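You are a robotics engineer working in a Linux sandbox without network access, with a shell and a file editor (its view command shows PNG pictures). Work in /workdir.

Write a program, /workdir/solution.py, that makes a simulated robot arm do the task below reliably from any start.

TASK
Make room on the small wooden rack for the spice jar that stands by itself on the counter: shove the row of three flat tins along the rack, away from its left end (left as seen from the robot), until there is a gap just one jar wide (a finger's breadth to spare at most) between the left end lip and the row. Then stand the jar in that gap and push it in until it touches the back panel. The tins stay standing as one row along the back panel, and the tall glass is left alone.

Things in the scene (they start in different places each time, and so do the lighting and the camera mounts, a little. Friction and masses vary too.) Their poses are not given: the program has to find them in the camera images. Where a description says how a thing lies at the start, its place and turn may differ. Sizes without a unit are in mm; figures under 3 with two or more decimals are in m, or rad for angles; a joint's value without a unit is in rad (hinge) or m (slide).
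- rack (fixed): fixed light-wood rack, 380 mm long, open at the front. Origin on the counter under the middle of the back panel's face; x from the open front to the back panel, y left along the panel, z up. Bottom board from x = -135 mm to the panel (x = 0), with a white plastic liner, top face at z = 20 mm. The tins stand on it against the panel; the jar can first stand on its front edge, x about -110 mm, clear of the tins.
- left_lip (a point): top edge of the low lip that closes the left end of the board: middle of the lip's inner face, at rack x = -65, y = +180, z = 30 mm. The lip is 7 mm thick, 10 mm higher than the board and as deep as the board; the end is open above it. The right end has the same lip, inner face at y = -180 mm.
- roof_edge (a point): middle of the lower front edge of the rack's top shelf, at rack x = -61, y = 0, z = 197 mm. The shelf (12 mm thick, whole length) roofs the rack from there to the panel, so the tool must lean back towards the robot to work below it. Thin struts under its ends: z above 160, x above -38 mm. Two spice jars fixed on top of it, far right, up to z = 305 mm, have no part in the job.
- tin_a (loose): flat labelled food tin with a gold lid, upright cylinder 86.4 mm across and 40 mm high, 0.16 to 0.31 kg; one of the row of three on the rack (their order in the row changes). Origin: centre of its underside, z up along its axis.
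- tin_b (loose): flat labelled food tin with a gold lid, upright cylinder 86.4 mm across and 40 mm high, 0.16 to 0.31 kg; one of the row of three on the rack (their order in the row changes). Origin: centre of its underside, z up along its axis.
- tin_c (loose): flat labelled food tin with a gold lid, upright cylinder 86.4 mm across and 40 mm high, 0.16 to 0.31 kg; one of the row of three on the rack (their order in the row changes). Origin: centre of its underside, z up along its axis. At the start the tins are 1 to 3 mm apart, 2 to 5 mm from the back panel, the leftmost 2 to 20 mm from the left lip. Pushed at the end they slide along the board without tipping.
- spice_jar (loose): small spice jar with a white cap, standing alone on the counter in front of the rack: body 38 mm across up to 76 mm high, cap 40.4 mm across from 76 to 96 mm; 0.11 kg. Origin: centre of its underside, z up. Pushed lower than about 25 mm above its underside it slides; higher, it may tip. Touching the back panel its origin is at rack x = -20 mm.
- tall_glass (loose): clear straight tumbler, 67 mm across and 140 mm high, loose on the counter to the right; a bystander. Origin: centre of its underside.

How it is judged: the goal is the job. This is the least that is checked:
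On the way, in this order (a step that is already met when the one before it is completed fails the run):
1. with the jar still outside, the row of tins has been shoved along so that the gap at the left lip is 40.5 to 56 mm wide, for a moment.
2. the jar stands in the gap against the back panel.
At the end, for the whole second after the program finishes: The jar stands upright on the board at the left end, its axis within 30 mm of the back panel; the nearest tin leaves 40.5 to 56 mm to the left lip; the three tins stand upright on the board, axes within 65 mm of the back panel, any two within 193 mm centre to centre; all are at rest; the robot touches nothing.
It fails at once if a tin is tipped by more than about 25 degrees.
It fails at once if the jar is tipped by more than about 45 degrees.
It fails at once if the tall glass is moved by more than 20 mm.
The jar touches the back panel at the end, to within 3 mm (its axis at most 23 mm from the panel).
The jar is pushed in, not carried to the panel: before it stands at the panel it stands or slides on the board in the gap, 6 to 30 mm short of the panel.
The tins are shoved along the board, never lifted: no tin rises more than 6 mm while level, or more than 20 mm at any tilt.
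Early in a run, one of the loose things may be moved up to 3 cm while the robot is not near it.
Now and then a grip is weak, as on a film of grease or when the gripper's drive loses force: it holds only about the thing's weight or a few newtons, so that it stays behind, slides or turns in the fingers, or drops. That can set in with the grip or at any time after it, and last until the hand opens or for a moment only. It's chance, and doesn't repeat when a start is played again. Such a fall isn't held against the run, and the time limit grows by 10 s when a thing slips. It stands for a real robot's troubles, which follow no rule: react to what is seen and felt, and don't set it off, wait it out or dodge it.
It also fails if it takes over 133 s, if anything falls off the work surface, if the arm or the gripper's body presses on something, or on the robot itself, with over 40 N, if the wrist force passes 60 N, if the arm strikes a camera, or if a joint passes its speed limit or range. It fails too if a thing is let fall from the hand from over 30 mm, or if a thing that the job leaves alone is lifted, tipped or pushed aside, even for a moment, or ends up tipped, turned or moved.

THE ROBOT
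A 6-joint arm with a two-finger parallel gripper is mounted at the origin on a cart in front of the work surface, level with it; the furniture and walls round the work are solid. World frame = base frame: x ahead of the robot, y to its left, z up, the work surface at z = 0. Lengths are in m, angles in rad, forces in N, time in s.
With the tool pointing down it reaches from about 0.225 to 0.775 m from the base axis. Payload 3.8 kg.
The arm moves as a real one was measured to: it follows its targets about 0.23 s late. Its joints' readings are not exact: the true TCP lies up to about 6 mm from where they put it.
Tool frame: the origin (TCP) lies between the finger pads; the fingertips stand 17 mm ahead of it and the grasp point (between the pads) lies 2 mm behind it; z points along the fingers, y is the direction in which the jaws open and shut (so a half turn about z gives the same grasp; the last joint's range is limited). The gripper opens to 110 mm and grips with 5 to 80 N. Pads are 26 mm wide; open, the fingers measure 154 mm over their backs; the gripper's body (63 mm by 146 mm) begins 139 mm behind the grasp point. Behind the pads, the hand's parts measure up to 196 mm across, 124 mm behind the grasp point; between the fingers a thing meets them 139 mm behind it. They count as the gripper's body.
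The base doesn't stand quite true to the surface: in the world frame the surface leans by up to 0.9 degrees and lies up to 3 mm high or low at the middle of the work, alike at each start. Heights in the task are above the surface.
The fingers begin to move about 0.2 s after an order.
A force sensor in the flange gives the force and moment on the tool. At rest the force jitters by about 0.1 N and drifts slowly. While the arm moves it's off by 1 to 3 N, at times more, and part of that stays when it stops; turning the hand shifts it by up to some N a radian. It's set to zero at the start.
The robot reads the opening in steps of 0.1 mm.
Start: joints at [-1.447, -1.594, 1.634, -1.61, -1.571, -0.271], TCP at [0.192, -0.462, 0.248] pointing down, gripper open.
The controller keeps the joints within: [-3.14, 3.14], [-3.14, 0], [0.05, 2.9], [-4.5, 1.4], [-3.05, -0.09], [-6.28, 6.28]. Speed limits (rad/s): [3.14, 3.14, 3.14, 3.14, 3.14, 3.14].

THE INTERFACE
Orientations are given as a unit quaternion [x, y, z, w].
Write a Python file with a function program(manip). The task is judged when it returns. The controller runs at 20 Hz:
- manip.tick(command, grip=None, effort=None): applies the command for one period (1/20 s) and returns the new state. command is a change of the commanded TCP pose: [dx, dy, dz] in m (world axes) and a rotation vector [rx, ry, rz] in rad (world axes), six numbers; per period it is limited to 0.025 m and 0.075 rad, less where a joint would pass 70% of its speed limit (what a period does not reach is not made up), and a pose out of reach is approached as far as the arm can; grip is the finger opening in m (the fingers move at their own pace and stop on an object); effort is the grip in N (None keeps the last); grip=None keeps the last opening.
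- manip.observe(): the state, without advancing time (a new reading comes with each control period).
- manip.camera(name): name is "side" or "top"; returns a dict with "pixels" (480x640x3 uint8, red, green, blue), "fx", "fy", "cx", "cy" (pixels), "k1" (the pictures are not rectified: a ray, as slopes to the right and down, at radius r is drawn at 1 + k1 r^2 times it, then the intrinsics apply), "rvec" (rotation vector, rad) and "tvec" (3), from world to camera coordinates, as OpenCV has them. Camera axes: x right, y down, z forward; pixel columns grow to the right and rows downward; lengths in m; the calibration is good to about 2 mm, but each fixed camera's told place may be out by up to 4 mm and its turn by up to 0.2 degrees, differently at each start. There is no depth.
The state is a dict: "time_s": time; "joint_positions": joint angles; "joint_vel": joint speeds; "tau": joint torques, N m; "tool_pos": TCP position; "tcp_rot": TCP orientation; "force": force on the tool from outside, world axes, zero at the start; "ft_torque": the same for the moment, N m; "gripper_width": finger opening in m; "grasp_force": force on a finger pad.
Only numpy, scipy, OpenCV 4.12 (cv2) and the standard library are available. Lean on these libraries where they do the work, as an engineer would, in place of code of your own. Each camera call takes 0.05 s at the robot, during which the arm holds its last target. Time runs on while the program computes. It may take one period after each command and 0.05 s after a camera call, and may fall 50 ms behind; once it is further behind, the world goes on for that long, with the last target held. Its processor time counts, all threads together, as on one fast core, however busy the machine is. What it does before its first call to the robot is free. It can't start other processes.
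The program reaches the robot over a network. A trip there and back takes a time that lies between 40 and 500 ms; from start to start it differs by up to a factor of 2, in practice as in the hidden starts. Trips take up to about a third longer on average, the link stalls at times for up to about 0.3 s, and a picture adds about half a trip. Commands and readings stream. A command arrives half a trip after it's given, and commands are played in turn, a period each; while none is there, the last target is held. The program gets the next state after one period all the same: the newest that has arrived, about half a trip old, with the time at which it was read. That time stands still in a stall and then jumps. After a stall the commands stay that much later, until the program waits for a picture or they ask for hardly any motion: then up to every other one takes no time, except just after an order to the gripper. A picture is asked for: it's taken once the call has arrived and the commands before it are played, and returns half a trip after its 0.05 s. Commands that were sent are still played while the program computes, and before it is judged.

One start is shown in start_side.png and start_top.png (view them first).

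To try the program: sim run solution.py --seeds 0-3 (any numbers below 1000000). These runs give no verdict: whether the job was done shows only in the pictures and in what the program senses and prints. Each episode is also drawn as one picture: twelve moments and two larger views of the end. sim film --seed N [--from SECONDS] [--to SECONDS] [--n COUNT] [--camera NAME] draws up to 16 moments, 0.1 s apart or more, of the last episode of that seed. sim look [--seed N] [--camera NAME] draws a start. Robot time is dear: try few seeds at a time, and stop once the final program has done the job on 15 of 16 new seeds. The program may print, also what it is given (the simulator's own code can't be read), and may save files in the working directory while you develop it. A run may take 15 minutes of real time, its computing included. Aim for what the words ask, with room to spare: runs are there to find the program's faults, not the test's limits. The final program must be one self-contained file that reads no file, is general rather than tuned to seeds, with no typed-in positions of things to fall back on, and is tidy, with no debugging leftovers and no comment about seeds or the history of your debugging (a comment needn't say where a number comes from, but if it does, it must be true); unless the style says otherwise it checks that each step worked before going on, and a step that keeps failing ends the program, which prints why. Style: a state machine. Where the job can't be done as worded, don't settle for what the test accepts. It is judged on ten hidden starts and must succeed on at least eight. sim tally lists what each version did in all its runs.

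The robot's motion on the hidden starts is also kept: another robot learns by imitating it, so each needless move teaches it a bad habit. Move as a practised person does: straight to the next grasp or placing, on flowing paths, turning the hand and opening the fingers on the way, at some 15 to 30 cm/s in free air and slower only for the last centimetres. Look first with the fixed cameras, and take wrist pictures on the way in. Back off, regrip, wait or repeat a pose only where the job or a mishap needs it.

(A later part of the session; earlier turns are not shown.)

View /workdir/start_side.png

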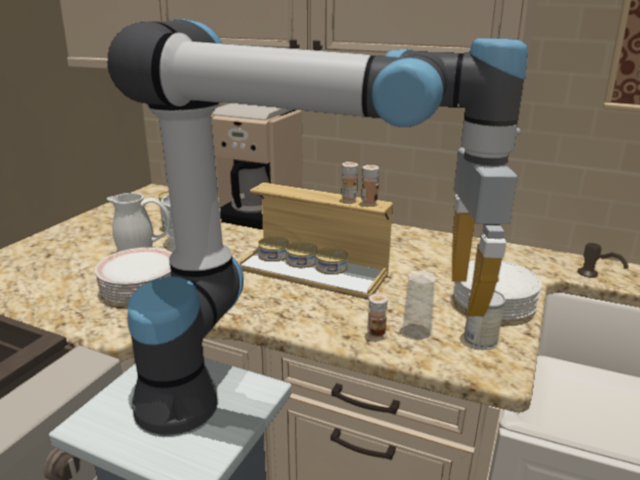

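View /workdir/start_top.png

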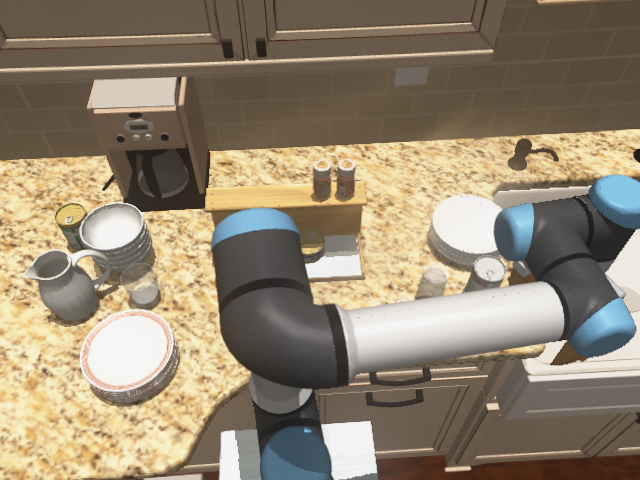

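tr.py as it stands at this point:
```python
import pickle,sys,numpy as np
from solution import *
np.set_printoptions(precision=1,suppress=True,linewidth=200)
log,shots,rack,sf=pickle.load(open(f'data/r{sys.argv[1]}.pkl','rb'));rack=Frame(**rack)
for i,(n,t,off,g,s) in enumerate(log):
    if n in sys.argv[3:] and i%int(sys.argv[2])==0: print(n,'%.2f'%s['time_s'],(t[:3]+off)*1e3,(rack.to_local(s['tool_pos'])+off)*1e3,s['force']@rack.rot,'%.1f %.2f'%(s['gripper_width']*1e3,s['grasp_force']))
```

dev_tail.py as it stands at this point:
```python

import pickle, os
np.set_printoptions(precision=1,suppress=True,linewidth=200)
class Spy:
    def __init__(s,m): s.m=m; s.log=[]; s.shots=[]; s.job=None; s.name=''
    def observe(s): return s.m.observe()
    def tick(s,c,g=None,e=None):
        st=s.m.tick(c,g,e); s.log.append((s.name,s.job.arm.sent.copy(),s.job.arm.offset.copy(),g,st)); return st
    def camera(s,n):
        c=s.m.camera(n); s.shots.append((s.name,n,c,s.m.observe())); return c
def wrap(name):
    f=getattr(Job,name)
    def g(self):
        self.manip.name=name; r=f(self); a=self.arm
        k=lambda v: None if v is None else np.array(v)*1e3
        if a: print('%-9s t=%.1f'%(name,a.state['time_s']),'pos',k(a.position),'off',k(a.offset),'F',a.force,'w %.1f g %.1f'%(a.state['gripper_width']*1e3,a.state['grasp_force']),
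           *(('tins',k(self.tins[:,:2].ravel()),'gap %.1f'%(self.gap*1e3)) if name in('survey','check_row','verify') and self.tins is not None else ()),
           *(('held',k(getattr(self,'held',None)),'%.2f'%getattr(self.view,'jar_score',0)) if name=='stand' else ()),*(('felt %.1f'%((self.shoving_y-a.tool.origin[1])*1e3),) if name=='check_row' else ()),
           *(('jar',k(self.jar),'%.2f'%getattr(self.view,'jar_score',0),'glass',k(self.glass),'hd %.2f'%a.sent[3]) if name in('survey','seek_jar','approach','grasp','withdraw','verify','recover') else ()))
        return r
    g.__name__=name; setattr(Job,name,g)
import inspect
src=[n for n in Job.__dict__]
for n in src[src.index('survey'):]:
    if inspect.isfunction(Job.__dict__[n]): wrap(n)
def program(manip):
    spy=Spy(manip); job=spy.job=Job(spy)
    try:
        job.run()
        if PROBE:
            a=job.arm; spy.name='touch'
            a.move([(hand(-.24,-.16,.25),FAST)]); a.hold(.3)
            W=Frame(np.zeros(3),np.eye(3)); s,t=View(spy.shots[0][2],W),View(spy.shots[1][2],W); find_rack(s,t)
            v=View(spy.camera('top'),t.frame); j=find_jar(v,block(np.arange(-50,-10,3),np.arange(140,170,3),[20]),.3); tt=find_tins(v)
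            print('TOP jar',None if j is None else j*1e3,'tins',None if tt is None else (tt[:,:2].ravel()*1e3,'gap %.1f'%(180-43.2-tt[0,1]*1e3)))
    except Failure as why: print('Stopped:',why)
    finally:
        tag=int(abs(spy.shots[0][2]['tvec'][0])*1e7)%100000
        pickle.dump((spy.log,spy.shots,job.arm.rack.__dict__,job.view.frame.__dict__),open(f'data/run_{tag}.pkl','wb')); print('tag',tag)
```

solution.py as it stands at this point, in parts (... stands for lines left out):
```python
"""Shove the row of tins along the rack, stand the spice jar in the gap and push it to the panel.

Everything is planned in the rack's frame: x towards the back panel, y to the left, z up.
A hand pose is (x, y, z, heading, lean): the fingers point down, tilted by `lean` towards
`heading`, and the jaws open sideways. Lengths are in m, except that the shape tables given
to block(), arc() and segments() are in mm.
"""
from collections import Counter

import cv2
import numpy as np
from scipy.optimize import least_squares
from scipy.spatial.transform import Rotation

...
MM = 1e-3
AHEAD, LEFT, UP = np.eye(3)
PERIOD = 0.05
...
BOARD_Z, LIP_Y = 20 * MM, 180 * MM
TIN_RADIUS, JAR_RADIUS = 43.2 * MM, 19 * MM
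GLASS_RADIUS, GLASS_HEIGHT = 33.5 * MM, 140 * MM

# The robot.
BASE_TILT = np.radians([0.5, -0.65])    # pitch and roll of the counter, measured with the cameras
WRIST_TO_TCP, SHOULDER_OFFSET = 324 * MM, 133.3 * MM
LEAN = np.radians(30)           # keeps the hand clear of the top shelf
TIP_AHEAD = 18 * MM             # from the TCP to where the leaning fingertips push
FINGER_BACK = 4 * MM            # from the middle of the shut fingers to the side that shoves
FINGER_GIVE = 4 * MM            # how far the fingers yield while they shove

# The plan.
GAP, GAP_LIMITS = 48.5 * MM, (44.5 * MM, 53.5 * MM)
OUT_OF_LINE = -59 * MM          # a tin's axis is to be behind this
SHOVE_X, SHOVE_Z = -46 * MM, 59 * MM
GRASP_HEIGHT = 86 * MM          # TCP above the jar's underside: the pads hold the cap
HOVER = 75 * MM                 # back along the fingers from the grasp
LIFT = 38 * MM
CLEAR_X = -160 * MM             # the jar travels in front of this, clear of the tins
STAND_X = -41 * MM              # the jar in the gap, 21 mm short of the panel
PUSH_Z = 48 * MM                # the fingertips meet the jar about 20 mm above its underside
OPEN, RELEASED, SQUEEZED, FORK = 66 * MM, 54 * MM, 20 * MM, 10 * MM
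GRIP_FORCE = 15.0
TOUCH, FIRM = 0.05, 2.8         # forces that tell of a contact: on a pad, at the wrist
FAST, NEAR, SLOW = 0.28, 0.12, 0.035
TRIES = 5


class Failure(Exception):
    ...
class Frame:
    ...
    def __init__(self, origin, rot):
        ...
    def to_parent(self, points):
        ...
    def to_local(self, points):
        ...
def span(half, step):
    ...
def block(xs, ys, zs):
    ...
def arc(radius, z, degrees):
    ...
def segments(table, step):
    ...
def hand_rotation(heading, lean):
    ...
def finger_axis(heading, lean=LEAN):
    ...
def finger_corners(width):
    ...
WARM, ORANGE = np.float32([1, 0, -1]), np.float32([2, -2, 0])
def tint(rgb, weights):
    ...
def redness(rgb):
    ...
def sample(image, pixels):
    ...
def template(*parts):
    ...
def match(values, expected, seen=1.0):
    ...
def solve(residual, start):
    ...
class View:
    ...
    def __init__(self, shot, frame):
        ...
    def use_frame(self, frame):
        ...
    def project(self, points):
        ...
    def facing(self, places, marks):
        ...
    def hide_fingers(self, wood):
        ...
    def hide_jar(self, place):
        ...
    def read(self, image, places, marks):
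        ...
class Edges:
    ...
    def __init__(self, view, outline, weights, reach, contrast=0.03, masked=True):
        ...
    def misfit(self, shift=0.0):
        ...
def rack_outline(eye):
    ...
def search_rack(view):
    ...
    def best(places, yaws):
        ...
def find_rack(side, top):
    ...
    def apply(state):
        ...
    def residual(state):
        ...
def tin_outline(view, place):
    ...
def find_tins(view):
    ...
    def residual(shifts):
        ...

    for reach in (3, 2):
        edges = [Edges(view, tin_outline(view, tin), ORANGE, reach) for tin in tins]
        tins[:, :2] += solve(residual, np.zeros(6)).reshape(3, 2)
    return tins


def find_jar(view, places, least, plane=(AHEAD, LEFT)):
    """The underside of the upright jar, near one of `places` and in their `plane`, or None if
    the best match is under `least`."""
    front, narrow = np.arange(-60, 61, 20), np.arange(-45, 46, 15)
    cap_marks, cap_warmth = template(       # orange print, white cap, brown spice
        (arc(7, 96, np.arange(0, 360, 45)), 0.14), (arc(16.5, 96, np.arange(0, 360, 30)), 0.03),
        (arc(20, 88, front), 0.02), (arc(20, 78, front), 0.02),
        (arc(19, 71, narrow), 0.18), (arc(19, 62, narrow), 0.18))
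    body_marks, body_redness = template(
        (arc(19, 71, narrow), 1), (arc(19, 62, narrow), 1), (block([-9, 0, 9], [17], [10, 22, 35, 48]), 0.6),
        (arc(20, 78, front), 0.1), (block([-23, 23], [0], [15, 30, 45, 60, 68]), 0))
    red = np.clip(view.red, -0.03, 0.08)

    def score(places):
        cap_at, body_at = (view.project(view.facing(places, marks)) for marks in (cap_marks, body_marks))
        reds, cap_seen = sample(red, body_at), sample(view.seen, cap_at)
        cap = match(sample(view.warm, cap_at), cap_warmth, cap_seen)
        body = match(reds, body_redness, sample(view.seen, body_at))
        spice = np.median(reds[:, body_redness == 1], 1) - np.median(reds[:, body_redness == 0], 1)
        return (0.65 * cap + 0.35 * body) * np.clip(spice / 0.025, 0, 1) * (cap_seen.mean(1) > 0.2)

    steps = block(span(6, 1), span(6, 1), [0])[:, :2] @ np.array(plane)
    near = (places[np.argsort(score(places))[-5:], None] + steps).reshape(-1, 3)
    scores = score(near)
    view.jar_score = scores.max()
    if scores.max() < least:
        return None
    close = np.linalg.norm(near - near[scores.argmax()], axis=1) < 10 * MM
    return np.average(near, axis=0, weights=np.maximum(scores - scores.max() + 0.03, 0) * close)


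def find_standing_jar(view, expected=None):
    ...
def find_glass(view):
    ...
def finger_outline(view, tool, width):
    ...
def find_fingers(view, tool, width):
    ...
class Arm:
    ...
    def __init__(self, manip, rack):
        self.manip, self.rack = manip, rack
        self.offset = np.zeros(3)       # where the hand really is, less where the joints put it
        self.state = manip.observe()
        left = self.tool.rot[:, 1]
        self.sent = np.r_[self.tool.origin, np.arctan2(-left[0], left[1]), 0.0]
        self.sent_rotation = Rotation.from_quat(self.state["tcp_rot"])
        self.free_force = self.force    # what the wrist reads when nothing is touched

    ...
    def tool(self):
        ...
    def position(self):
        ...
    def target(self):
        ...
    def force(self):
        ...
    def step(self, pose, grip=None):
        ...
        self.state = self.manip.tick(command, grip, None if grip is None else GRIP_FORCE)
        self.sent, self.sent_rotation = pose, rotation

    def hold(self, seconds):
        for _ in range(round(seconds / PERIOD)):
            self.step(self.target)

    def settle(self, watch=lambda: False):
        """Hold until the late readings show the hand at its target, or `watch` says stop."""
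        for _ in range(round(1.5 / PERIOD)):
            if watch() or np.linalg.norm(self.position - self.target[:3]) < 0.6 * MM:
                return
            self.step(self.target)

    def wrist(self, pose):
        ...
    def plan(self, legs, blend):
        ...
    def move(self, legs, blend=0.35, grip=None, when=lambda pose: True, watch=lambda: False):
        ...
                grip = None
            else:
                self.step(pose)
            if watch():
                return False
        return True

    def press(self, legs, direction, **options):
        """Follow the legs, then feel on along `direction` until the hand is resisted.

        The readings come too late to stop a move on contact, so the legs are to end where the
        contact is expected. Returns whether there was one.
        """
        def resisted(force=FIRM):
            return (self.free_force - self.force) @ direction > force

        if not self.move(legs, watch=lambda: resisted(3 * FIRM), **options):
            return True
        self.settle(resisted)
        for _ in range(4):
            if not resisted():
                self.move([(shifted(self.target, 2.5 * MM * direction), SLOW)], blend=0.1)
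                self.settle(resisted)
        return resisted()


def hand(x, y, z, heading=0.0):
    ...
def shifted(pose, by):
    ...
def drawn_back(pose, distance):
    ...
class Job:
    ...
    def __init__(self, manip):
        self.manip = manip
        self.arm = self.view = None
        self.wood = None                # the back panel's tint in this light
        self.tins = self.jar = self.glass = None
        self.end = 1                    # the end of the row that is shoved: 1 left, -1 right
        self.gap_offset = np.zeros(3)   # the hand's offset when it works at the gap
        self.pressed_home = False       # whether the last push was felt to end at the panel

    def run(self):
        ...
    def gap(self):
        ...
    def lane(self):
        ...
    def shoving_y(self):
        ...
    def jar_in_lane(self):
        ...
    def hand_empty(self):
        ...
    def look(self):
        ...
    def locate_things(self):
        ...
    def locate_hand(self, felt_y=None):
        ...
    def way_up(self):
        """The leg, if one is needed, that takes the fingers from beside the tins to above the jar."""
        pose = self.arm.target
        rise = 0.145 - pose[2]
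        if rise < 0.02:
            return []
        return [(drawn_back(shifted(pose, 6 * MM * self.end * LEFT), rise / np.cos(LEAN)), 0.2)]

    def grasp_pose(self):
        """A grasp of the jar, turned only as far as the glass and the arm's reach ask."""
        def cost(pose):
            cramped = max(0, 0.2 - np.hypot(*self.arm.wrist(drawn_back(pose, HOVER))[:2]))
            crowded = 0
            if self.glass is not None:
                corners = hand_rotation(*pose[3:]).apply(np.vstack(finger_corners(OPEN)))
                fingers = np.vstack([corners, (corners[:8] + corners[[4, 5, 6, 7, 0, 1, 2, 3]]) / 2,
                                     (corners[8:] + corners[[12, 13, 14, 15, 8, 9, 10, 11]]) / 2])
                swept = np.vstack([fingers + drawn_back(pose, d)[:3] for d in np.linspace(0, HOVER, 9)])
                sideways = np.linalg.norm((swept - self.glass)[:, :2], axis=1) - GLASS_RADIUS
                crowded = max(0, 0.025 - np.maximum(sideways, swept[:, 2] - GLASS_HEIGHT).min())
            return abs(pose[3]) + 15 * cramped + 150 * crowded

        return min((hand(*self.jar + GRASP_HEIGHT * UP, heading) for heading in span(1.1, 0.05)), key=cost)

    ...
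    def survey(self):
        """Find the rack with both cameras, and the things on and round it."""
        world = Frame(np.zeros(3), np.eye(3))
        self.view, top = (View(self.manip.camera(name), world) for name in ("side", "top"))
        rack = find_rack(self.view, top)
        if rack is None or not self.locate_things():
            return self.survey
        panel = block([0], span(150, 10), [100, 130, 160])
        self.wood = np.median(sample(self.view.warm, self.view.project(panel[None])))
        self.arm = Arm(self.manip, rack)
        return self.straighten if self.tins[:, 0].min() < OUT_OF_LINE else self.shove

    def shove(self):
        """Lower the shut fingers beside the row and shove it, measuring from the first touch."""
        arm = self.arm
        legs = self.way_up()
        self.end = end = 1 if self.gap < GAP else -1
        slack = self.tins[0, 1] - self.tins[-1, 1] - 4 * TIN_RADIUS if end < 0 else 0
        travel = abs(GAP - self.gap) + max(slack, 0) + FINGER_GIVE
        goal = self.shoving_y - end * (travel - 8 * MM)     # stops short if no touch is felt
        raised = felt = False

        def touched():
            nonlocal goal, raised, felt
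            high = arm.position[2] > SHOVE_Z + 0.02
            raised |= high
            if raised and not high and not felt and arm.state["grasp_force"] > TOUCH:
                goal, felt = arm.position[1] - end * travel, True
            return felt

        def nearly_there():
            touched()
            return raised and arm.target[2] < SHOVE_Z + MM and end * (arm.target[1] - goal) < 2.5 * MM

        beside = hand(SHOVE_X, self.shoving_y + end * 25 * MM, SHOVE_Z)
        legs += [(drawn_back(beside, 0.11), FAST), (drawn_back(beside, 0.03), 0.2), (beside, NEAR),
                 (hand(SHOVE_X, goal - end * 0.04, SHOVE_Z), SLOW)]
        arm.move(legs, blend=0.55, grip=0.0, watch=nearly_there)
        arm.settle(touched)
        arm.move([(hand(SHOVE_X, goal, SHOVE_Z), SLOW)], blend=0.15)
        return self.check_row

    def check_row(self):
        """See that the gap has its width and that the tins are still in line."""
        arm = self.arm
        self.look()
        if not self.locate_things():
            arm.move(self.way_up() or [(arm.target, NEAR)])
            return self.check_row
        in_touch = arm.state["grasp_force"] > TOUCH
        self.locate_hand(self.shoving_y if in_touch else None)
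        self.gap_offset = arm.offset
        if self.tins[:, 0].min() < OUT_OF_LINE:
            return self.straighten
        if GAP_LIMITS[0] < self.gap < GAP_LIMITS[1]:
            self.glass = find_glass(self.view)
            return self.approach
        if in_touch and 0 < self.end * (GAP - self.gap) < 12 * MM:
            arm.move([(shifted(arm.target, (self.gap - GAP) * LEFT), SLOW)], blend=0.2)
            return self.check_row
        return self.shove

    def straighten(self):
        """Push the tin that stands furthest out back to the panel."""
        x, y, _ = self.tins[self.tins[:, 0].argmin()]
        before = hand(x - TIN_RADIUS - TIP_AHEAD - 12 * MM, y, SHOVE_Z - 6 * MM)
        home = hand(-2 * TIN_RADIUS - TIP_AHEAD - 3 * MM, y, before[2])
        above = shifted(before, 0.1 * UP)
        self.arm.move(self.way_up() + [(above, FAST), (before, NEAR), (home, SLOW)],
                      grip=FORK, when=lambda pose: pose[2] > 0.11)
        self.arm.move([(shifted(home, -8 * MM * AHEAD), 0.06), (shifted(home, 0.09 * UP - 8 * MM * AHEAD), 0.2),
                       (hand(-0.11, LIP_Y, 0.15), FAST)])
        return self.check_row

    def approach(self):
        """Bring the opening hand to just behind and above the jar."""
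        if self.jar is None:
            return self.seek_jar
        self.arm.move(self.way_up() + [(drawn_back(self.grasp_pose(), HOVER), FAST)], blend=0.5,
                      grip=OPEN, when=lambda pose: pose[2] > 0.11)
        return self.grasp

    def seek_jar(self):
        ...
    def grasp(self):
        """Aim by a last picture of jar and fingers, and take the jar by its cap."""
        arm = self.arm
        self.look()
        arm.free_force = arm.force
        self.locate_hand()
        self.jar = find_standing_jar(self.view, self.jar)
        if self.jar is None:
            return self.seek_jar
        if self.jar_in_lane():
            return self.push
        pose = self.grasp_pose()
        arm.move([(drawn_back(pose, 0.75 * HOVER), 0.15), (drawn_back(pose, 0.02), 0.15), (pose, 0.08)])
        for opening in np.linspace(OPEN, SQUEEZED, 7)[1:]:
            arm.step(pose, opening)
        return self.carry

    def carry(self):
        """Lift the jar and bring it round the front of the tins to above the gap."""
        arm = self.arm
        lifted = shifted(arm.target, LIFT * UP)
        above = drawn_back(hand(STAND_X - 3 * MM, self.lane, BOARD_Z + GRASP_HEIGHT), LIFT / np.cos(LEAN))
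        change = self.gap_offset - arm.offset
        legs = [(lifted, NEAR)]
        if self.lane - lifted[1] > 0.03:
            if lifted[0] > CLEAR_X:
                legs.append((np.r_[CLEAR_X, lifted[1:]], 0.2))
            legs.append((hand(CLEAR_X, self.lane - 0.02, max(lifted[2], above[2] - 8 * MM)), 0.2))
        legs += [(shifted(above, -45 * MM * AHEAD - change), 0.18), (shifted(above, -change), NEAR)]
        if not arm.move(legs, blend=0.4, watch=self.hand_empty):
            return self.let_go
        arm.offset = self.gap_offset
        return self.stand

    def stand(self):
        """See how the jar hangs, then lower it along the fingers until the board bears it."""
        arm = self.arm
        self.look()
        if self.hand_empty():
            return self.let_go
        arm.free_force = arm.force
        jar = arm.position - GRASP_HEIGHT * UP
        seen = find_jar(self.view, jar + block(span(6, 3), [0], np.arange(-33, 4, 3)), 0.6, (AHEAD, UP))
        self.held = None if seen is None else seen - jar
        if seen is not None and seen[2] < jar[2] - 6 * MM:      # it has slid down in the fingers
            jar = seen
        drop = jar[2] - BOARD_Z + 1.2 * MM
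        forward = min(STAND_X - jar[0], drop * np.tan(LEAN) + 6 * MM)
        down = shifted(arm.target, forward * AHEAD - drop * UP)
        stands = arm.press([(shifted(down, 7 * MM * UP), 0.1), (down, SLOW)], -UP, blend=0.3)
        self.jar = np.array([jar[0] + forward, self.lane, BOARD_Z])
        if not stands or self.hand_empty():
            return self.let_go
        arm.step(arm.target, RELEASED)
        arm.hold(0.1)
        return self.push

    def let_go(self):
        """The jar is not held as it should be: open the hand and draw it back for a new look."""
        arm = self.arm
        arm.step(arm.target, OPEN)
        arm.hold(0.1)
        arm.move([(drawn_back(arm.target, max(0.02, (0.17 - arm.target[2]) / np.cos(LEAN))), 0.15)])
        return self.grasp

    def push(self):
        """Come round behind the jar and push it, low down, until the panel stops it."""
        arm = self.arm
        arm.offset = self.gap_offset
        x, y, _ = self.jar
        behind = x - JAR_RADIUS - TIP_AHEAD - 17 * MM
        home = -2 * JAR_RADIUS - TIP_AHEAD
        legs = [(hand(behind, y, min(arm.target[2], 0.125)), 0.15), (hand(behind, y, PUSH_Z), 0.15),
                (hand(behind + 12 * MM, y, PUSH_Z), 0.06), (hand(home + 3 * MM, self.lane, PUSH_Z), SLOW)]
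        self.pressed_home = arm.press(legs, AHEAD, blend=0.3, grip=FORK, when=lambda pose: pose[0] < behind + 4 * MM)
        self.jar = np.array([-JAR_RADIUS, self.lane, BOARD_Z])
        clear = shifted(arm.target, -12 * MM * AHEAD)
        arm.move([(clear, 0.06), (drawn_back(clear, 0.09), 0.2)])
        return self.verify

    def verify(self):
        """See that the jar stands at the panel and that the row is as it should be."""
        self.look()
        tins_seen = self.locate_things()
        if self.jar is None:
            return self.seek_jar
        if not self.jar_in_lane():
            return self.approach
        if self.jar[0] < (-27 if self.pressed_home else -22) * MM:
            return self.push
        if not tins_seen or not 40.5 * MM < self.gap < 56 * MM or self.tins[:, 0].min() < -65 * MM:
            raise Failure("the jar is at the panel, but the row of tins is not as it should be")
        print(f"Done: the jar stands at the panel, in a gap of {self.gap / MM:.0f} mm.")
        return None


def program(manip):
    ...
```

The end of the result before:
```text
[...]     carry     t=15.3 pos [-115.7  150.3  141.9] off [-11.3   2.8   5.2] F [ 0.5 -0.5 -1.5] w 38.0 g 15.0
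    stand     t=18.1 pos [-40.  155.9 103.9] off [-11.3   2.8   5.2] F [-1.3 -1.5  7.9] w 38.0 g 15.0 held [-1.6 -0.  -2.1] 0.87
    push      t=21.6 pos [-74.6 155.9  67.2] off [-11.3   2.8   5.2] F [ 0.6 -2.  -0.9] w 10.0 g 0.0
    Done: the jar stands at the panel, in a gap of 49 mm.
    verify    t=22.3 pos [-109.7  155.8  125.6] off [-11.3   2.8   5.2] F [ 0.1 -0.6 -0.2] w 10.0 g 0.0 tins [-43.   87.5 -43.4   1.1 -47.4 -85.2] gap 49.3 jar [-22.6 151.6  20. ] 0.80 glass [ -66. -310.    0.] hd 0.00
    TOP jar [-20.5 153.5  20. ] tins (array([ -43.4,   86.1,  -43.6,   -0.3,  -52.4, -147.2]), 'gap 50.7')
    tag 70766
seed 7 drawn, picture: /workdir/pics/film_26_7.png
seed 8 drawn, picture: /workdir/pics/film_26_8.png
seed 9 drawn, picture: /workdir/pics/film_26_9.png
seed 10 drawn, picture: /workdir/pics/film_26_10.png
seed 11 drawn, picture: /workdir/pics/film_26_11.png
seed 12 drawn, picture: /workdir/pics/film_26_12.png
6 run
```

```bash
cd /workdir; cat > pk.py <<'E'
import pickle,sys,numpy as np
from solution import *
np.set_printoptions(precision=1,suppress=True,linewidth=200)
for sd in sys.argv[1:]:
    log,shots,rack,sf=pickle.load(open(f'data/r{sd}.pkl','rb'));rack=Frame(**rack)
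    L=[(n,(rack.to_local(s['tool_pos'])+o)*1e3,s['force']@rack.rot,s['grasp_force']) for n,t,o,g,s in log]
    sd_=[l for l in L if l[0] in('stand','push') and 98<l[1][2]<125 and l[1][0]>-60];pu=[l for l in L if l[0] in('push','verify') and l[1][2]<55]
    if not pu: continue
    a=max(sd_,key=lambda l:l[2][2]);b=min(pu,key=lambda l:l[2][0])
    c=[l for l in pu if l[3]>1.0];d=[l for l in pu if l[3]>.05]
    print(sd,'set',a[1],a[2],'push',b[1],b[2],'first',d[0][1],'panel',c[0][1] if c else None,'med pad %.2f'%np.median([l[3] for l in d[:10]]))
E
python3 pk.py 7 8 9 10 11 12; python3 tr.py 9 2 push | tail -24
```

View /workdir/pics/film_26_9.png

```text
7 set [-40.4 156.  105.4] [-3.8  0.6  3.4] push [-54.3 156.2  47. ] [-24.8  -0.    8.7] first [-82.2 156.   49. ] panel [-56.3 156.   47.9] med pad 0.13
8 set [-39.5 154.6 104.5] [ 1.4  0.9 17.5] push [-54.8 154.8  46.4] [-30.9   0.2  14.9] first [-83.8 154.7  49.5] panel [-57.7 154.8  47.9] med pad 0.14
9 set [-40.2 155.1 105.6] [-2.1  2.3  5. ] push [-55.3 155.3  46.1] [-40.2   1.5  15.6] first [-83.6 155.   49.2] panel [-58.4 155.1  47.9] med pad 0.12
10 set [-39.8 155.2 104.8] [-1.7 -2.2 12.3] push [-54.9 155.3  46.6] [-31.4  -5.   12.3] first [-78.7 155.1  48.5] panel [-58.3 155.1  48. ] med pad 0.11
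11 set [-39.6 155.5 104.8] [-2.4  0.1 12. ] push [-54.1 155.7  47.2] [-17.   -0.3   6.2] first [-74.5 155.4  48.2] panel [-55.6 155.5  47.8] med pad 0.10
12 set [-39.7 155.9 103.8] [-1.8 -1.4  9.8] push [-53.9 156.   47.3] [-12.6  -1.    4. ] first [-82.5 155.8  49.1] panel [-55.5 155.8  47.9] med pad 0.11
push 20.68 [-74.9 155.1  48. ] [-91.  155.1  86.2] [-0.7  3.   1.7] 15.3 0.00
push 20.75 [-71.4 155.1  48. ] [-92.6 155.1  76.7] [-1.5  1.9  1. ] 11.1 0.00
push 20.85 [-67.9 155.1  48. ] [-93.1 155.   64.5] [-1.2  3.4  0.2] 10.2 0.00
push 20.86 [-64.4 155.1  48. ] [-93.  155.   63.6] [-1.4  3.1  0.4] 10.2 0.00
push 21.02 [-60.9 155.1  48. ] [-89.4 155.1  52.4] [-1.3  2.3 -0.1] 10.0 0.00
push 21.18 [-57.4 155.1  48. ] [-83.6 155.   49.2] [-2.3  2.6 -0.5] 10.0 0.30
push 21.26 [-54.4 155.1  48. ] [-81.  155.   48.6] [-2.3  2.6  0.4] 10.0 0.23
push 21.38 [-53.1 155.1  48. ] [-77.5 155.1  48.2] [-2.   2.   0.4] 10.0 0.10
push 21.48 [-53.  155.1  48. ] [-74.2 155.1  48.1] [-2.4  2.8  0.1] 10.0 0.08
push 21.57 [-53.  155.1  48. ] [-71.1 155.1  48. ] [-2.1  2.3 -0.2] 10.0 0.10
push 21.64 [-53.  155.1  48. ] [-68.5 155.1  48. ] [-2.3  2.9 -0. ] 10.0 0.10
push 21.74 [-53.  155.1  48. ] [-65.  155.1  48. ] [-2.4  2.3  0. ] 10.0 0.12
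push 21.86 [-53.  155.1  48. ] [-61.  155.1  48. ] [-2.2  2.6  0.1] 10.0 0.12
push 21.94 [-53.  155.1  48. ] [-58.4 155.1  47.9] [-7.2  2.6  1.4] 10.0 2.72
push 22.03 [-53.1 155.1  48. ] [-56.7 155.1  47.2] [-20.3   1.8   7.3] 10.0 9.53
push 22.16 [-54.7 155.1  48. ] [-55.8 155.3  46.5] [-32.5   1.8  12.2] 10.0 15.63
push 22.24 [-59.2 155.1  48.3] [-55.5 155.3  46.3] [-37.1   1.5  13.8] 10.0 17.69
push 22.33 [-66.1 155.1  53. ] [-55.4 155.3  46.2] [-39.3   1.5  15.1] 10.0 18.77
push 22.48 [-75.1 155.1  65.6] [-55.3 155.3  46.1] [-40.2   1.5  15.6] 10.0 19.36
push 22.55 [-85.  155.1  82.6] [-55.3 155.3  46. ] [-36.1   0.6  11.1] 10.2 18.99
push 22.65 [-95.  155.1 100. ] [-55.3 155.3  46. ] [-36.3   0.8  11.7] 10.2 19.08
push 22.76 [-104.   155.1  115.6] [-55.5 155.2  46. ] [-32.4   0.7   9.9] 10.2 17.32
push 22.83 [-109.   155.1  124.2] [-56.1 155.2  46.2] [-22.5   1.3   4.1] 10.2 12.50
push 22.92 [-110.   155.1  125.9] [-57.8 155.2  46.9] [-9.   3.2 -2.1] 10.2 4.52
```

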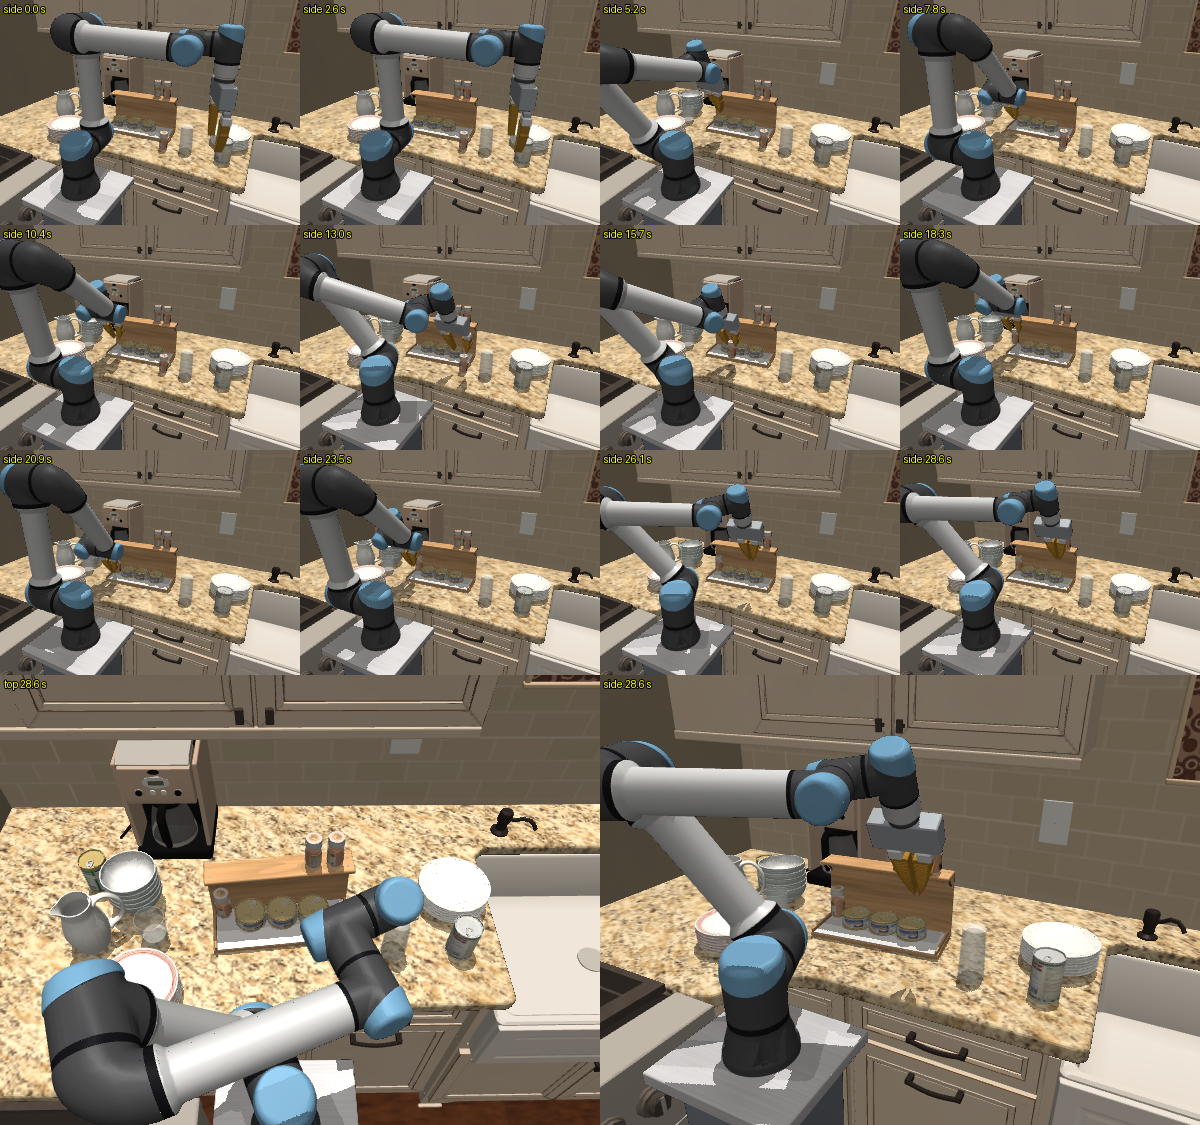

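```bash
cd /workdir; python3 - <<'E'
s=open('solution.py').read()
def sub(a,b,new):
    global s
    i=s.index(a); j=s.index(b,i) if b else len(s); s=s[:i]+new+s[j:]
def rep(a,b):
    global s
    assert s.count(a)==1,a; s=s.replace(a,b)
rep("FINGER_GIVE = 4","FINGER_GIVE = 3")
rep("53.5 * MM)","54 * MM)")
rep("GRIP_FORCE = 15.0","GRIP_FORCE = 10.0")
rep("OUT_OF_LINE = -59 * MM          # a tin's axis is to be behind this","OUT_OF_LINE = -65 * MM          # a tin's axis is to be behind this")
rep("STAND_X = -41 * MM              # the jar in the gap, 21","STAND_X = -39 * MM              # the jar in the gap, 19")
rep("def find_jar(view, places, least, plane=(AHEAD, LEFT)):","def find_jar(view, places, least):")
rep('''near one of `places` and in their `plane`, or None if
    the best match is under `least`."""''','''near one of `places`; None if it matches under `least`."""''')
rep("block(span(6, 1), span(6, 1), [0])[:, :2] @ np.array(plane)","block(span(6, 1), span(5, 1), [0])")
rep("        self.free_force = self.force    # what the wrist reads when nothing is touched\n","")
rep("round(1.5 / PERIOD)","round(2 / PERIOD)")
rep("self, watch=lambda: False):\n        \"\"\"Hold","self, watch):\n        \"\"\"Hold")
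sub("    def press(","def hand(",'''    def press(self, legs, direction, clear, watch=lambda: False, **options):
        """Follow the legs, then feel on along `direction` until the hand is resisted.

        The readings come too late to stop a move on contact, so the legs are to end where the
        contact is expected; the force is compared with what it was more than `clear` before that.
        Returns how far short of their end the contact came, or None without one or if `watch`
        stopped the move.
        """
        free, short = deque([self.force], maxlen=9), None

        def done():
            nonlocal short
            to_go = (legs[-1][0][:3] - self.position) @ direction
            if to_go > clear:
                free.append(self.force)
                short = None
            elif short is None and (np.median(free, axis=0) - self.force) @ direction > FIRM:
                short = to_go
            return watch() or short is not None

        def stopped():
            done()
            return watch()

        self.move(legs, watch=stopped, **options)
        self.settle(done)
        for _ in range(4):
            if not done():
                self.move([(shifted(self.target, 2.5 * MM * direction), SLOW)], blend=0.1)
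                self.settle(done)
        return None if watch() else short


''')
rep("from collections import Counter","from collections import Counter, deque")
rep("        return self.straighten if self.tins[:, 0].min() < OUT_OF_LINE else self.shove","        return self.shove")
sub("        raised = felt = False","        def nearly_there",'''        untouched, felt = None, False

        def touched():
            # The row's place is the last reading before the touch: a gap in the readings can
            # then only make the shove too short, and that is easily made up.
            nonlocal goal, untouched, felt
            if not felt and arm.state["grasp_force"] < TOUCH:
                untouched = arm.position
            elif not felt and untouched is not None:
                goal, felt = untouched[1] - end * travel, True
            return felt

''')
rep('''            return raised and arm.target[2] < SHOVE_Z + MM and end * (arm.target[1] - goal) < 2.5 * MM
''','''            return arm.target[2] < SHOVE_Z + MM and end * (arm.target[1] - goal) < 2.5 * MM
''')
rep("        legs = self.way_up()\n","        self.rise()\n")
rep("        legs += [(drawn_back(beside, 0.11), FAST), (drawn_back(beside, 0.03), 0.2), (beside, NEAR),\n                 (hand","        legs = [(drawn_back(beside, 0.11), FAST), (drawn_back(beside, 0.03), 0.2), (beside, NEAR),\n                (hand")
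rep("            arm.move(self.way_up() or [(arm.target, NEAR)])\n","            self.rise()\n")
rep('''    def grasp_pose''','''    def rise(self):
        if legs := self.way_up():
            self.arm.move(legs)

    def grasp_pose''')
rep("            return self.straighten\n",'            raise Failure("a tin has been shoved out of the row")\n')
sub("    def straighten","    def approach","")
rep("        arm.free_force = arm.force\n        self.locate_hand()","        self.locate_hand()")
sub("    def carry","    def let_go",'''    def carry(self):
        """Take the jar round the front of the tins and stand it in the gap."""
        arm = self.arm
        arm.offset = self.gap_offset
        lifted = shifted(arm.target, LIFT * UP)
        standing = hand(STAND_X, self.lane, BOARD_Z + GRASP_HEIGHT - 1 * MM)
        above = drawn_back(standing, LIFT / np.cos(LEAN))
        legs = [(lifted, NEAR)]
        if self.lane - lifted[1] > 0.03:
            if lifted[0] > CLEAR_X:
                legs.append((np.r_[CLEAR_X, lifted[1:]], 0.2))
            legs.append((hand(CLEAR_X, self.lane - 0.02, max(lifted[2], above[2] - 8 * MM)), 0.2))
        legs += [(shifted(above, -45 * MM * AHEAD), 0.18), (above, 0.15),
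                 (shifted(standing, 8 * MM * UP), 0.1), (standing, SLOW)]
        early = arm.press(legs, -UP, LIFT - 6 * MM, watch=self.hand_empty, blend=0.4)
        if early is None or early > 6 * MM:     # the jar has dropped, or slid in the fingers
            return self.let_go
        self.jar = np.array([STAND_X, self.lane, BOARD_Z])
        arm.step(arm.target, RELEASED)
        arm.hold(0.1)
        return self.push

''')
rep("(hand(home + 3 * MM, self.lane","(hand(home, self.lane")
rep("        self.pressed_home = arm.press(legs, AHEAD, blend=0.3, grip=FORK, when=lambda pose: pose[0] < behind + 4 * MM)\n",
"        short = arm.press(legs, AHEAD, 8 * MM, blend=0.3, grip=FORK, when=lambda pose: pose[0] < behind + 4 * MM)\n        self.pressed_home = short is not None\n")
rep("self.tins[:, 0].min() < -65 * MM","self.tins[:, 0].min() < OUT_OF_LINE")
rep('''        self.wood = None  ''','''        self.wood = None  ''')
sub("                corners = hand_rotation(*pose[3:])","                sideways",'''                fingers = hand_rotation(*pose[3:]).apply(outline)
                swept = np.vstack([fingers + drawn_back(pose, d)[:3] for d in np.linspace(0, HOVER, 9)])
''')
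rep('''        def cost(pose):
''','''        outline = np.vstack([np.linspace(c[:4], c[4:], 3).reshape(-1, 3) for c in finger_corners(OPEN)])

        def cost(pose):
''')
open('solution.py','w').write(s)
d=open('dev_tail.py').read().replace("name=='stand'","name=='xx'").replace("print('%-9s","if 0: pass\n        if a: print('%-9s").replace("        if a: if 0: pass\n","")
open('dev_tail.py','w').write(d)
E
sed -n '/^class Arm/,$p' solution.py
```

```text
class Arm:
    """Streams smooth paths, given in the rack's frame, to the robot."""

    def __init__(self, manip, rack):
        self.manip, self.rack = manip, rack
        self.offset = np.zeros(3)       # where the hand really is, less where the joints put it
        self.state = manip.observe()
        left = self.tool.rot[:, 1]
        self.sent = np.r_[self.tool.origin, np.arctan2(-left[0], left[1]), 0.0]
        self.sent_rotation = Rotation.from_quat(self.state["tcp_rot"])

    @property
    def tool(self):
        """The tool frame as the joints report it."""
        rot = Rotation.from_quat(self.state["tcp_rot"]).as_matrix()
        return Frame(self.rack.to_local(self.state["tool_pos"]), self.rack.rot.T @ rot)

    @property
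    def position(self):
        return self.tool.origin + self.offset

    @property
    def target(self):
        return self.sent + np.r_[self.offset, 0, 0]

    @property
    def force(self):
        return self.state["force"] @ self.rack.rot

    def step(self, pose, grip=None):
        pose = pose - np.r_[self.offset, 0, 0]
        rotation = Rotation.from_matrix(self.rack.rot) * hand_rotation(*pose[3:])
        command = np.r_[self.rack.rot @ (pose - self.sent)[:3], (rotation * self.sent_rotation.inv()).as_rotvec()]
        self.state = self.manip.tick(command, grip, None if grip is None else GRIP_FORCE)
        self.sent, self.sent_rotation = pose, rotation

    def hold(self, seconds):
        for _ in range(round(seconds / PERIOD)):
            self.step(self.target)

    def settle(self, watch):
        """Hold until the late readings show the hand at its target, or `watch` says stop."""
        for _ in range(round(2 / PERIOD)):
            if watch() or np.linalg.norm(self.position - self.target[:3]) < 0.6 * MM:
                return
            self.step(self.target)

    def wrist(self, pose):
        """The wrist's place in the world."""
        return self.rack.to_parent(pose[:3] - WRIST_TO_TCP * finger_axis(*pose[3:]))

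    def plan(self, legs, blend):
        """Poses, one a period, along (pose, speed) legs whose corners are rounded over `blend` s."""
        poses, speeds = [self.target], []
        for pose, speed in legs:
            poses.extend(np.linspace(poses[-1], pose, 11)[1:])
            speeds += [speed] * 10
        change = np.diff(poses, axis=0)
        x, y, _ = np.transpose([self.wrist(pose) for pose in poses])
        base = np.arctan2(y, x) - np.arcsin(np.minimum(SHOULDER_OFFSET / np.hypot(x, y), 1))
        times = np.r_[0, np.cumsum(1e-6 + np.max([np.linalg.norm(change[:, :3], axis=1) / speeds,
                                                  np.linalg.norm(change[:, 3:], axis=1) / 0.9,
                                                  abs(np.diff(base)) / 1.2], axis=0))]
        window = np.hanning(round(blend / PERIOD) + 2)[1:-1]
        clock = np.arange(2 - len(window), np.ceil(times[-1] / PERIOD) + len(window)) * PERIOD
        return np.transpose([np.convolve(np.interp(clock, times, values), window / window.sum(), "valid")
                             for values in np.transpose(poses)])

    def move(self, legs, blend=0.35, grip=None, when=lambda pose: True, watch=lambda: False):
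        """Follow the legs; set the opening to `grip` at the first pose that `when` accepts.

        Returns False if `watch` stopped the move.
        """
        for pose in self.plan(legs, blend):
            if grip is not None and when(pose):
                self.step(pose, grip)
                grip = None
            else:
                self.step(pose)
            if watch():
                return False
        return True

    def press(self, legs, direction, clear, watch=lambda: False, **options):
        """Follow the legs, then feel on along `direction` until the hand is resisted.

        The readings come too late to stop a move on contact, so the legs are to end where the
        contact is expected; the force is compared with what it was more than `clear` before that.
        Returns how far short of their end the contact came, or None without one or if `watch`
        stopped the move.
        """
        free, short = deque([self.force], maxlen=9), None

        def done():
            nonlocal short
            to_go = (legs[-1][0][:3] - self.position) @ direction
            if to_go > clear:
                free.append(self.force)
                short = None
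            elif short is None and (np.median(free, axis=0) - self.force) @ direction > FIRM:
                short = to_go
            return watch() or short is not None

        def stopped():
            done()
            return watch()

        self.move(legs, watch=stopped, **options)
        self.settle(done)
        for _ in range(4):
            if not done():
                self.move([(shifted(self.target, 2.5 * MM * direction), SLOW)], blend=0.1)
                self.settle(done)
        return None if watch() else short


def hand(x, y, z, heading=0.0):
    return np.array([x, y, z, heading, LEAN])


def shifted(pose, by):
    return pose + np.r_[by, 0, 0]


def drawn_back(pose, distance):
    return shifted(pose, -distance * finger_axis(*pose[3:]))


# ---------------------------------------------------------------- the job

class Job:
    """The state machine: each state is a method that returns the next, or None at the end."""

    def __init__(self, manip):
        self.manip = manip
        self.arm = self.view = None
        self.wood = None                # the back panel's tint in this light
        self.tins = self.jar = self.glass = None
        self.end = 1                    # the end of the row that is shoved: 1 left, -1 right
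        self.gap_offset = np.zeros(3)   # the hand's offset when it works at the gap
        self.pressed_home = False       # whether the last push was felt to end at the panel

    def run(self):
        state, visits = self.survey, Counter()
        while state:
            visits[state] += 1
            if visits[state] > TRIES:
                raise Failure(f"the step '{state.__name__}' has not worked in {TRIES} tries")
            state = state()

    # ---- what is known

    @property
    def gap(self):
        return LIP_Y - self.tins[0, 1] - TIN_RADIUS

    @property
    def lane(self):
        """The middle of the gap."""
        return LIP_Y - self.gap / 2

    @property
    def shoving_y(self):
        """Where the shut fingers are when they touch the end of the row."""
        return self.tins[0 if self.end > 0 else -1, 1] + self.end * (TIN_RADIUS + FINGER_BACK)

    def jar_in_lane(self):
        return self.jar[2] > BOARD_Z / 2 and (abs(self.jar[1] - self.lane) < 6 * MM or self.jar[0] > -70 * MM)

    def hand_empty(self):
        return self.arm.state["gripper_width"] < 33 * MM

    def look(self):
        self.arm.hold(0.2)
        self.view = View(self.manip.camera("side"), self.view.frame)
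        self.view.hide_fingers(self.wood)
        self.arm.state = self.manip.observe()

    def locate_things(self):
        """Find the jar, and the tins behind it, in the latest picture; False if no tins are seen."""
        self.jar = find_standing_jar(self.view, self.jar)
        if self.jar is not None:
            self.view.hide_jar(self.jar)
        tins = find_tins(self.view)
        if tins is not None:
            self.tins = tins
        return tins is not None

    def locate_hand(self, felt_y=None):
        """Weigh up the hand's offset from the last estimate, the fingers in the picture and, if
        given, the y at which they are known by touch to be."""
        arm = self.arm
        seen = find_fingers(self.view, arm.tool, arm.state["gripper_width"])
        evidence = [(np.eye(3), arm.offset, 5 * MM)]    # directions, values, uncertainty
        if seen is not None:
            evidence.append((*seen, 1 * MM))
        if felt_y is not None and abs(felt_y - arm.position[1]) < 15 * MM:
            evidence.append((LEFT[None], np.array([felt_y - arm.tool.origin[1]]), 1.2 * MM))
        arm.offset = np.linalg.lstsq(np.vstack([rows / spread for rows, _, spread in evidence]),
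                                     np.concatenate([values / spread for _, values, spread in evidence]),
                                     rcond=None)[0]

    # ---- pieces of paths

    def way_up(self):
        """The leg, if one is needed, that takes the fingers from beside the tins to above the jar."""
        pose = self.arm.target
        rise = 0.145 - pose[2]
        if rise < 0.02:
            return []
        return [(drawn_back(shifted(pose, 6 * MM * self.end * LEFT), rise / np.cos(LEAN)), 0.2)]

    def rise(self):
        if legs := self.way_up():
            self.arm.move(legs)

    def grasp_pose(self):
        """A grasp of the jar, turned only as far as the glass and the arm's reach ask."""
        outline = np.vstack([np.linspace(c[:4], c[4:], 3).reshape(-1, 3) for c in finger_corners(OPEN)])

        def cost(pose):
            cramped = max(0, 0.2 - np.hypot(*self.arm.wrist(drawn_back(pose, HOVER))[:2]))
            crowded = 0
            if self.glass is not None:
                fingers = hand_rotation(*pose[3:]).apply(outline)
                swept = np.vstack([fingers + drawn_back(pose, d)[:3] for d in np.linspace(0, HOVER, 9)])
                sideways = np.linalg.norm((swept - self.glass)[:, :2], axis=1) - GLASS_RADIUS
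                crowded = max(0, 0.025 - np.maximum(sideways, swept[:, 2] - GLASS_HEIGHT).min())
            return abs(pose[3]) + 15 * cramped + 150 * crowded

        return min((hand(*self.jar + GRASP_HEIGHT * UP, heading) for heading in span(1.1, 0.05)), key=cost)

    # ---- states

    def survey(self):
        """Find the rack with both cameras, and the things on and round it."""
        world = Frame(np.zeros(3), np.eye(3))
        self.view, top = (View(self.manip.camera(name), world) for name in ("side", "top"))
        rack = find_rack(self.view, top)
        if rack is None or not self.locate_things():
            return self.survey
        panel = block([0], span(150, 10), [100, 130, 160])
        self.wood = np.median(sample(self.view.warm, self.view.project(panel[None])))
        self.arm = Arm(self.manip, rack)
        return self.shove

    def shove(self):
        """Lower the shut fingers beside the row and shove it, measuring from the first touch."""
        arm = self.arm
        self.rise()
        self.end = end = 1 if self.gap < GAP else -1
        slack = self.tins[0, 1] - self.tins[-1, 1] - 4 * TIN_RADIUS if end < 0 else 0
        travel = abs(GAP - self.gap) + max(slack, 0) + FINGER_GIVE
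        goal = self.shoving_y - end * (travel - 8 * MM)     # stops short if no touch is felt
        untouched, felt = None, False

        def touched():
            # The row's place is the last reading before the touch: a gap in the readings can
            # then only make the shove too short, and that is easily made up.
            nonlocal goal, untouched, felt
            if not felt and arm.state["grasp_force"] < TOUCH:
                untouched = arm.position
            elif not felt and untouched is not None:
                goal, felt = untouched[1] - end * travel, True
            return felt

        def nearly_there():
            touched()
            return arm.target[2] < SHOVE_Z + MM and end * (arm.target[1] - goal) < 2.5 * MM

        beside = hand(SHOVE_X, self.shoving_y + end * 25 * MM, SHOVE_Z)
        legs = [(drawn_back(beside, 0.11), FAST), (drawn_back(beside, 0.03), 0.2), (beside, NEAR),
                (hand(SHOVE_X, goal - end * 0.04, SHOVE_Z), SLOW)]
        arm.move(legs, blend=0.55, grip=0.0, watch=nearly_there)
        arm.settle(touched)
        arm.move([(hand(SHOVE_X, goal, SHOVE_Z), SLOW)], blend=0.15)
        return self.check_row

    def check_row(self):
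        """See that the gap has its width and that the tins are still in line."""
        arm = self.arm
        self.look()
        if not self.locate_things():
            self.rise()
            return self.check_row
        in_touch = arm.state["grasp_force"] > TOUCH
        self.locate_hand(self.shoving_y if in_touch else None)
        self.gap_offset = arm.offset
        if self.tins[:, 0].min() < OUT_OF_LINE:
            raise Failure("a tin has been shoved out of the row")
        if GAP_LIMITS[0] < self.gap < GAP_LIMITS[1]:
            self.glass = find_glass(self.view)
            return self.approach
        if in_touch and 0 < self.end * (GAP - self.gap) < 12 * MM:
            arm.move([(shifted(arm.target, (self.gap - GAP) * LEFT), SLOW)], blend=0.2)
            return self.check_row
        return self.shove

    def approach(self):
        """Bring the opening hand to just behind and above the jar."""
        if self.jar is None:
            return self.seek_jar
        self.arm.move(self.way_up() + [(drawn_back(self.grasp_pose(), HOVER), FAST)], blend=0.5,
                      grip=OPEN, when=lambda pose: pose[2] > 0.11)
        return self.grasp

    def seek_jar(self):
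        """Take the hand out of the camera's way and look for the jar again."""
        self.arm.move(self.way_up() + [(hand(-0.12, LIP_Y + 0.03, 0.2), FAST)])
        self.look()
        self.jar = find_standing_jar(self.view, self.jar)
        if self.jar is None:
            raise Failure("the jar is not seen standing anywhere; it may have fallen over")
        return self.push if self.jar_in_lane() else self.approach

    def grasp(self):
        """Aim by a last picture of jar and fingers, and take the jar by its cap."""
        arm = self.arm
        self.look()
        self.locate_hand()
        self.jar = find_standing_jar(self.view, self.jar)
        if self.jar is None:
            return self.seek_jar
        if self.jar_in_lane():
            return self.push
        pose = self.grasp_pose()
        arm.move([(drawn_back(pose, 0.75 * HOVER), 0.15), (drawn_back(pose, 0.02), 0.15), (pose, 0.08)])
        for opening in np.linspace(OPEN, SQUEEZED, 7)[1:]:
            arm.step(pose, opening)
        return self.carry

    def carry(self):
        """Take the jar round the front of the tins and stand it in the gap."""
        arm = self.arm
        arm.offset = self.gap_offset
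        lifted = shifted(arm.target, LIFT * UP)
        standing = hand(STAND_X, self.lane, BOARD_Z + GRASP_HEIGHT - 1 * MM)
        above = drawn_back(standing, LIFT / np.cos(LEAN))
        legs = [(lifted, NEAR)]
        if self.lane - lifted[1] > 0.03:
            if lifted[0] > CLEAR_X:
                legs.append((np.r_[CLEAR_X, lifted[1:]], 0.2))
            legs.append((hand(CLEAR_X, self.lane - 0.02, max(lifted[2], above[2] - 8 * MM)), 0.2))
        legs += [(shifted(above, -45 * MM * AHEAD), 0.18), (above, 0.15),
                 (shifted(standing, 8 * MM * UP), 0.1), (standing, SLOW)]
        early = arm.press(legs, -UP, LIFT - 6 * MM, watch=self.hand_empty, blend=0.4)
        if early is None or early > 6 * MM:     # the jar has dropped, or slid in the fingers
            return self.let_go
        self.jar = np.array([STAND_X, self.lane, BOARD_Z])
        arm.step(arm.target, RELEASED)
        arm.hold(0.1)
        return self.push

    def let_go(self):
        """The jar is not held as it should be: open the hand and draw it back for a new look."""
        arm = self.arm
        arm.step(arm.target, OPEN)
        arm.hold(0.1)
        arm.move([(drawn_back(arm.target, max(0.02, (0.17 - arm.target[2]) / np.cos(LEAN))), 0.15)])
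        return self.grasp

    def push(self):
        """Come round behind the jar and push it, low down, until the panel stops it."""
        arm = self.arm
        arm.offset = self.gap_offset
        x, y, _ = self.jar
        behind = x - JAR_RADIUS - TIP_AHEAD - 17 * MM
        home = -2 * JAR_RADIUS - TIP_AHEAD
        legs = [(hand(behind, y, min(arm.target[2], 0.125)), 0.15), (hand(behind, y, PUSH_Z), 0.15),
                (hand(behind + 12 * MM, y, PUSH_Z), 0.06), (hand(home, self.lane, PUSH_Z), SLOW)]
        short = arm.press(legs, AHEAD, 8 * MM, blend=0.3, grip=FORK, when=lambda pose: pose[0] < behind + 4 * MM)
        self.pressed_home = short is not None
        self.jar = np.array([-JAR_RADIUS, self.lane, BOARD_Z])
        clear = shifted(arm.target, -12 * MM * AHEAD)
        arm.move([(clear, 0.06), (drawn_back(clear, 0.09), 0.2)])
        return self.verify

    def verify(self):
        """See that the jar stands at the panel and that the row is as it should be."""
        self.look()
        tins_seen = self.locate_things()
        if self.jar is None:
            return self.seek_jar
        if not self.jar_in_lane():
            return self.approach
        if self.jar[0] < (-27 if self.pressed_home else -22) * MM:
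            return self.push
        if not tins_seen or not 40.5 * MM < self.gap < 56 * MM or self.tins[:, 0].min() < OUT_OF_LINE:
            raise Failure("the jar is at the panel, but the row of tins is not as it should be")
        print(f"Done: the jar stands at the panel, in a gap of {self.gap / MM:.0f} mm.")
        return None


def program(manip):
    try:
        Job(manip).run()
    except Failure as why:
        print(f"Stopped: {why}.")
```

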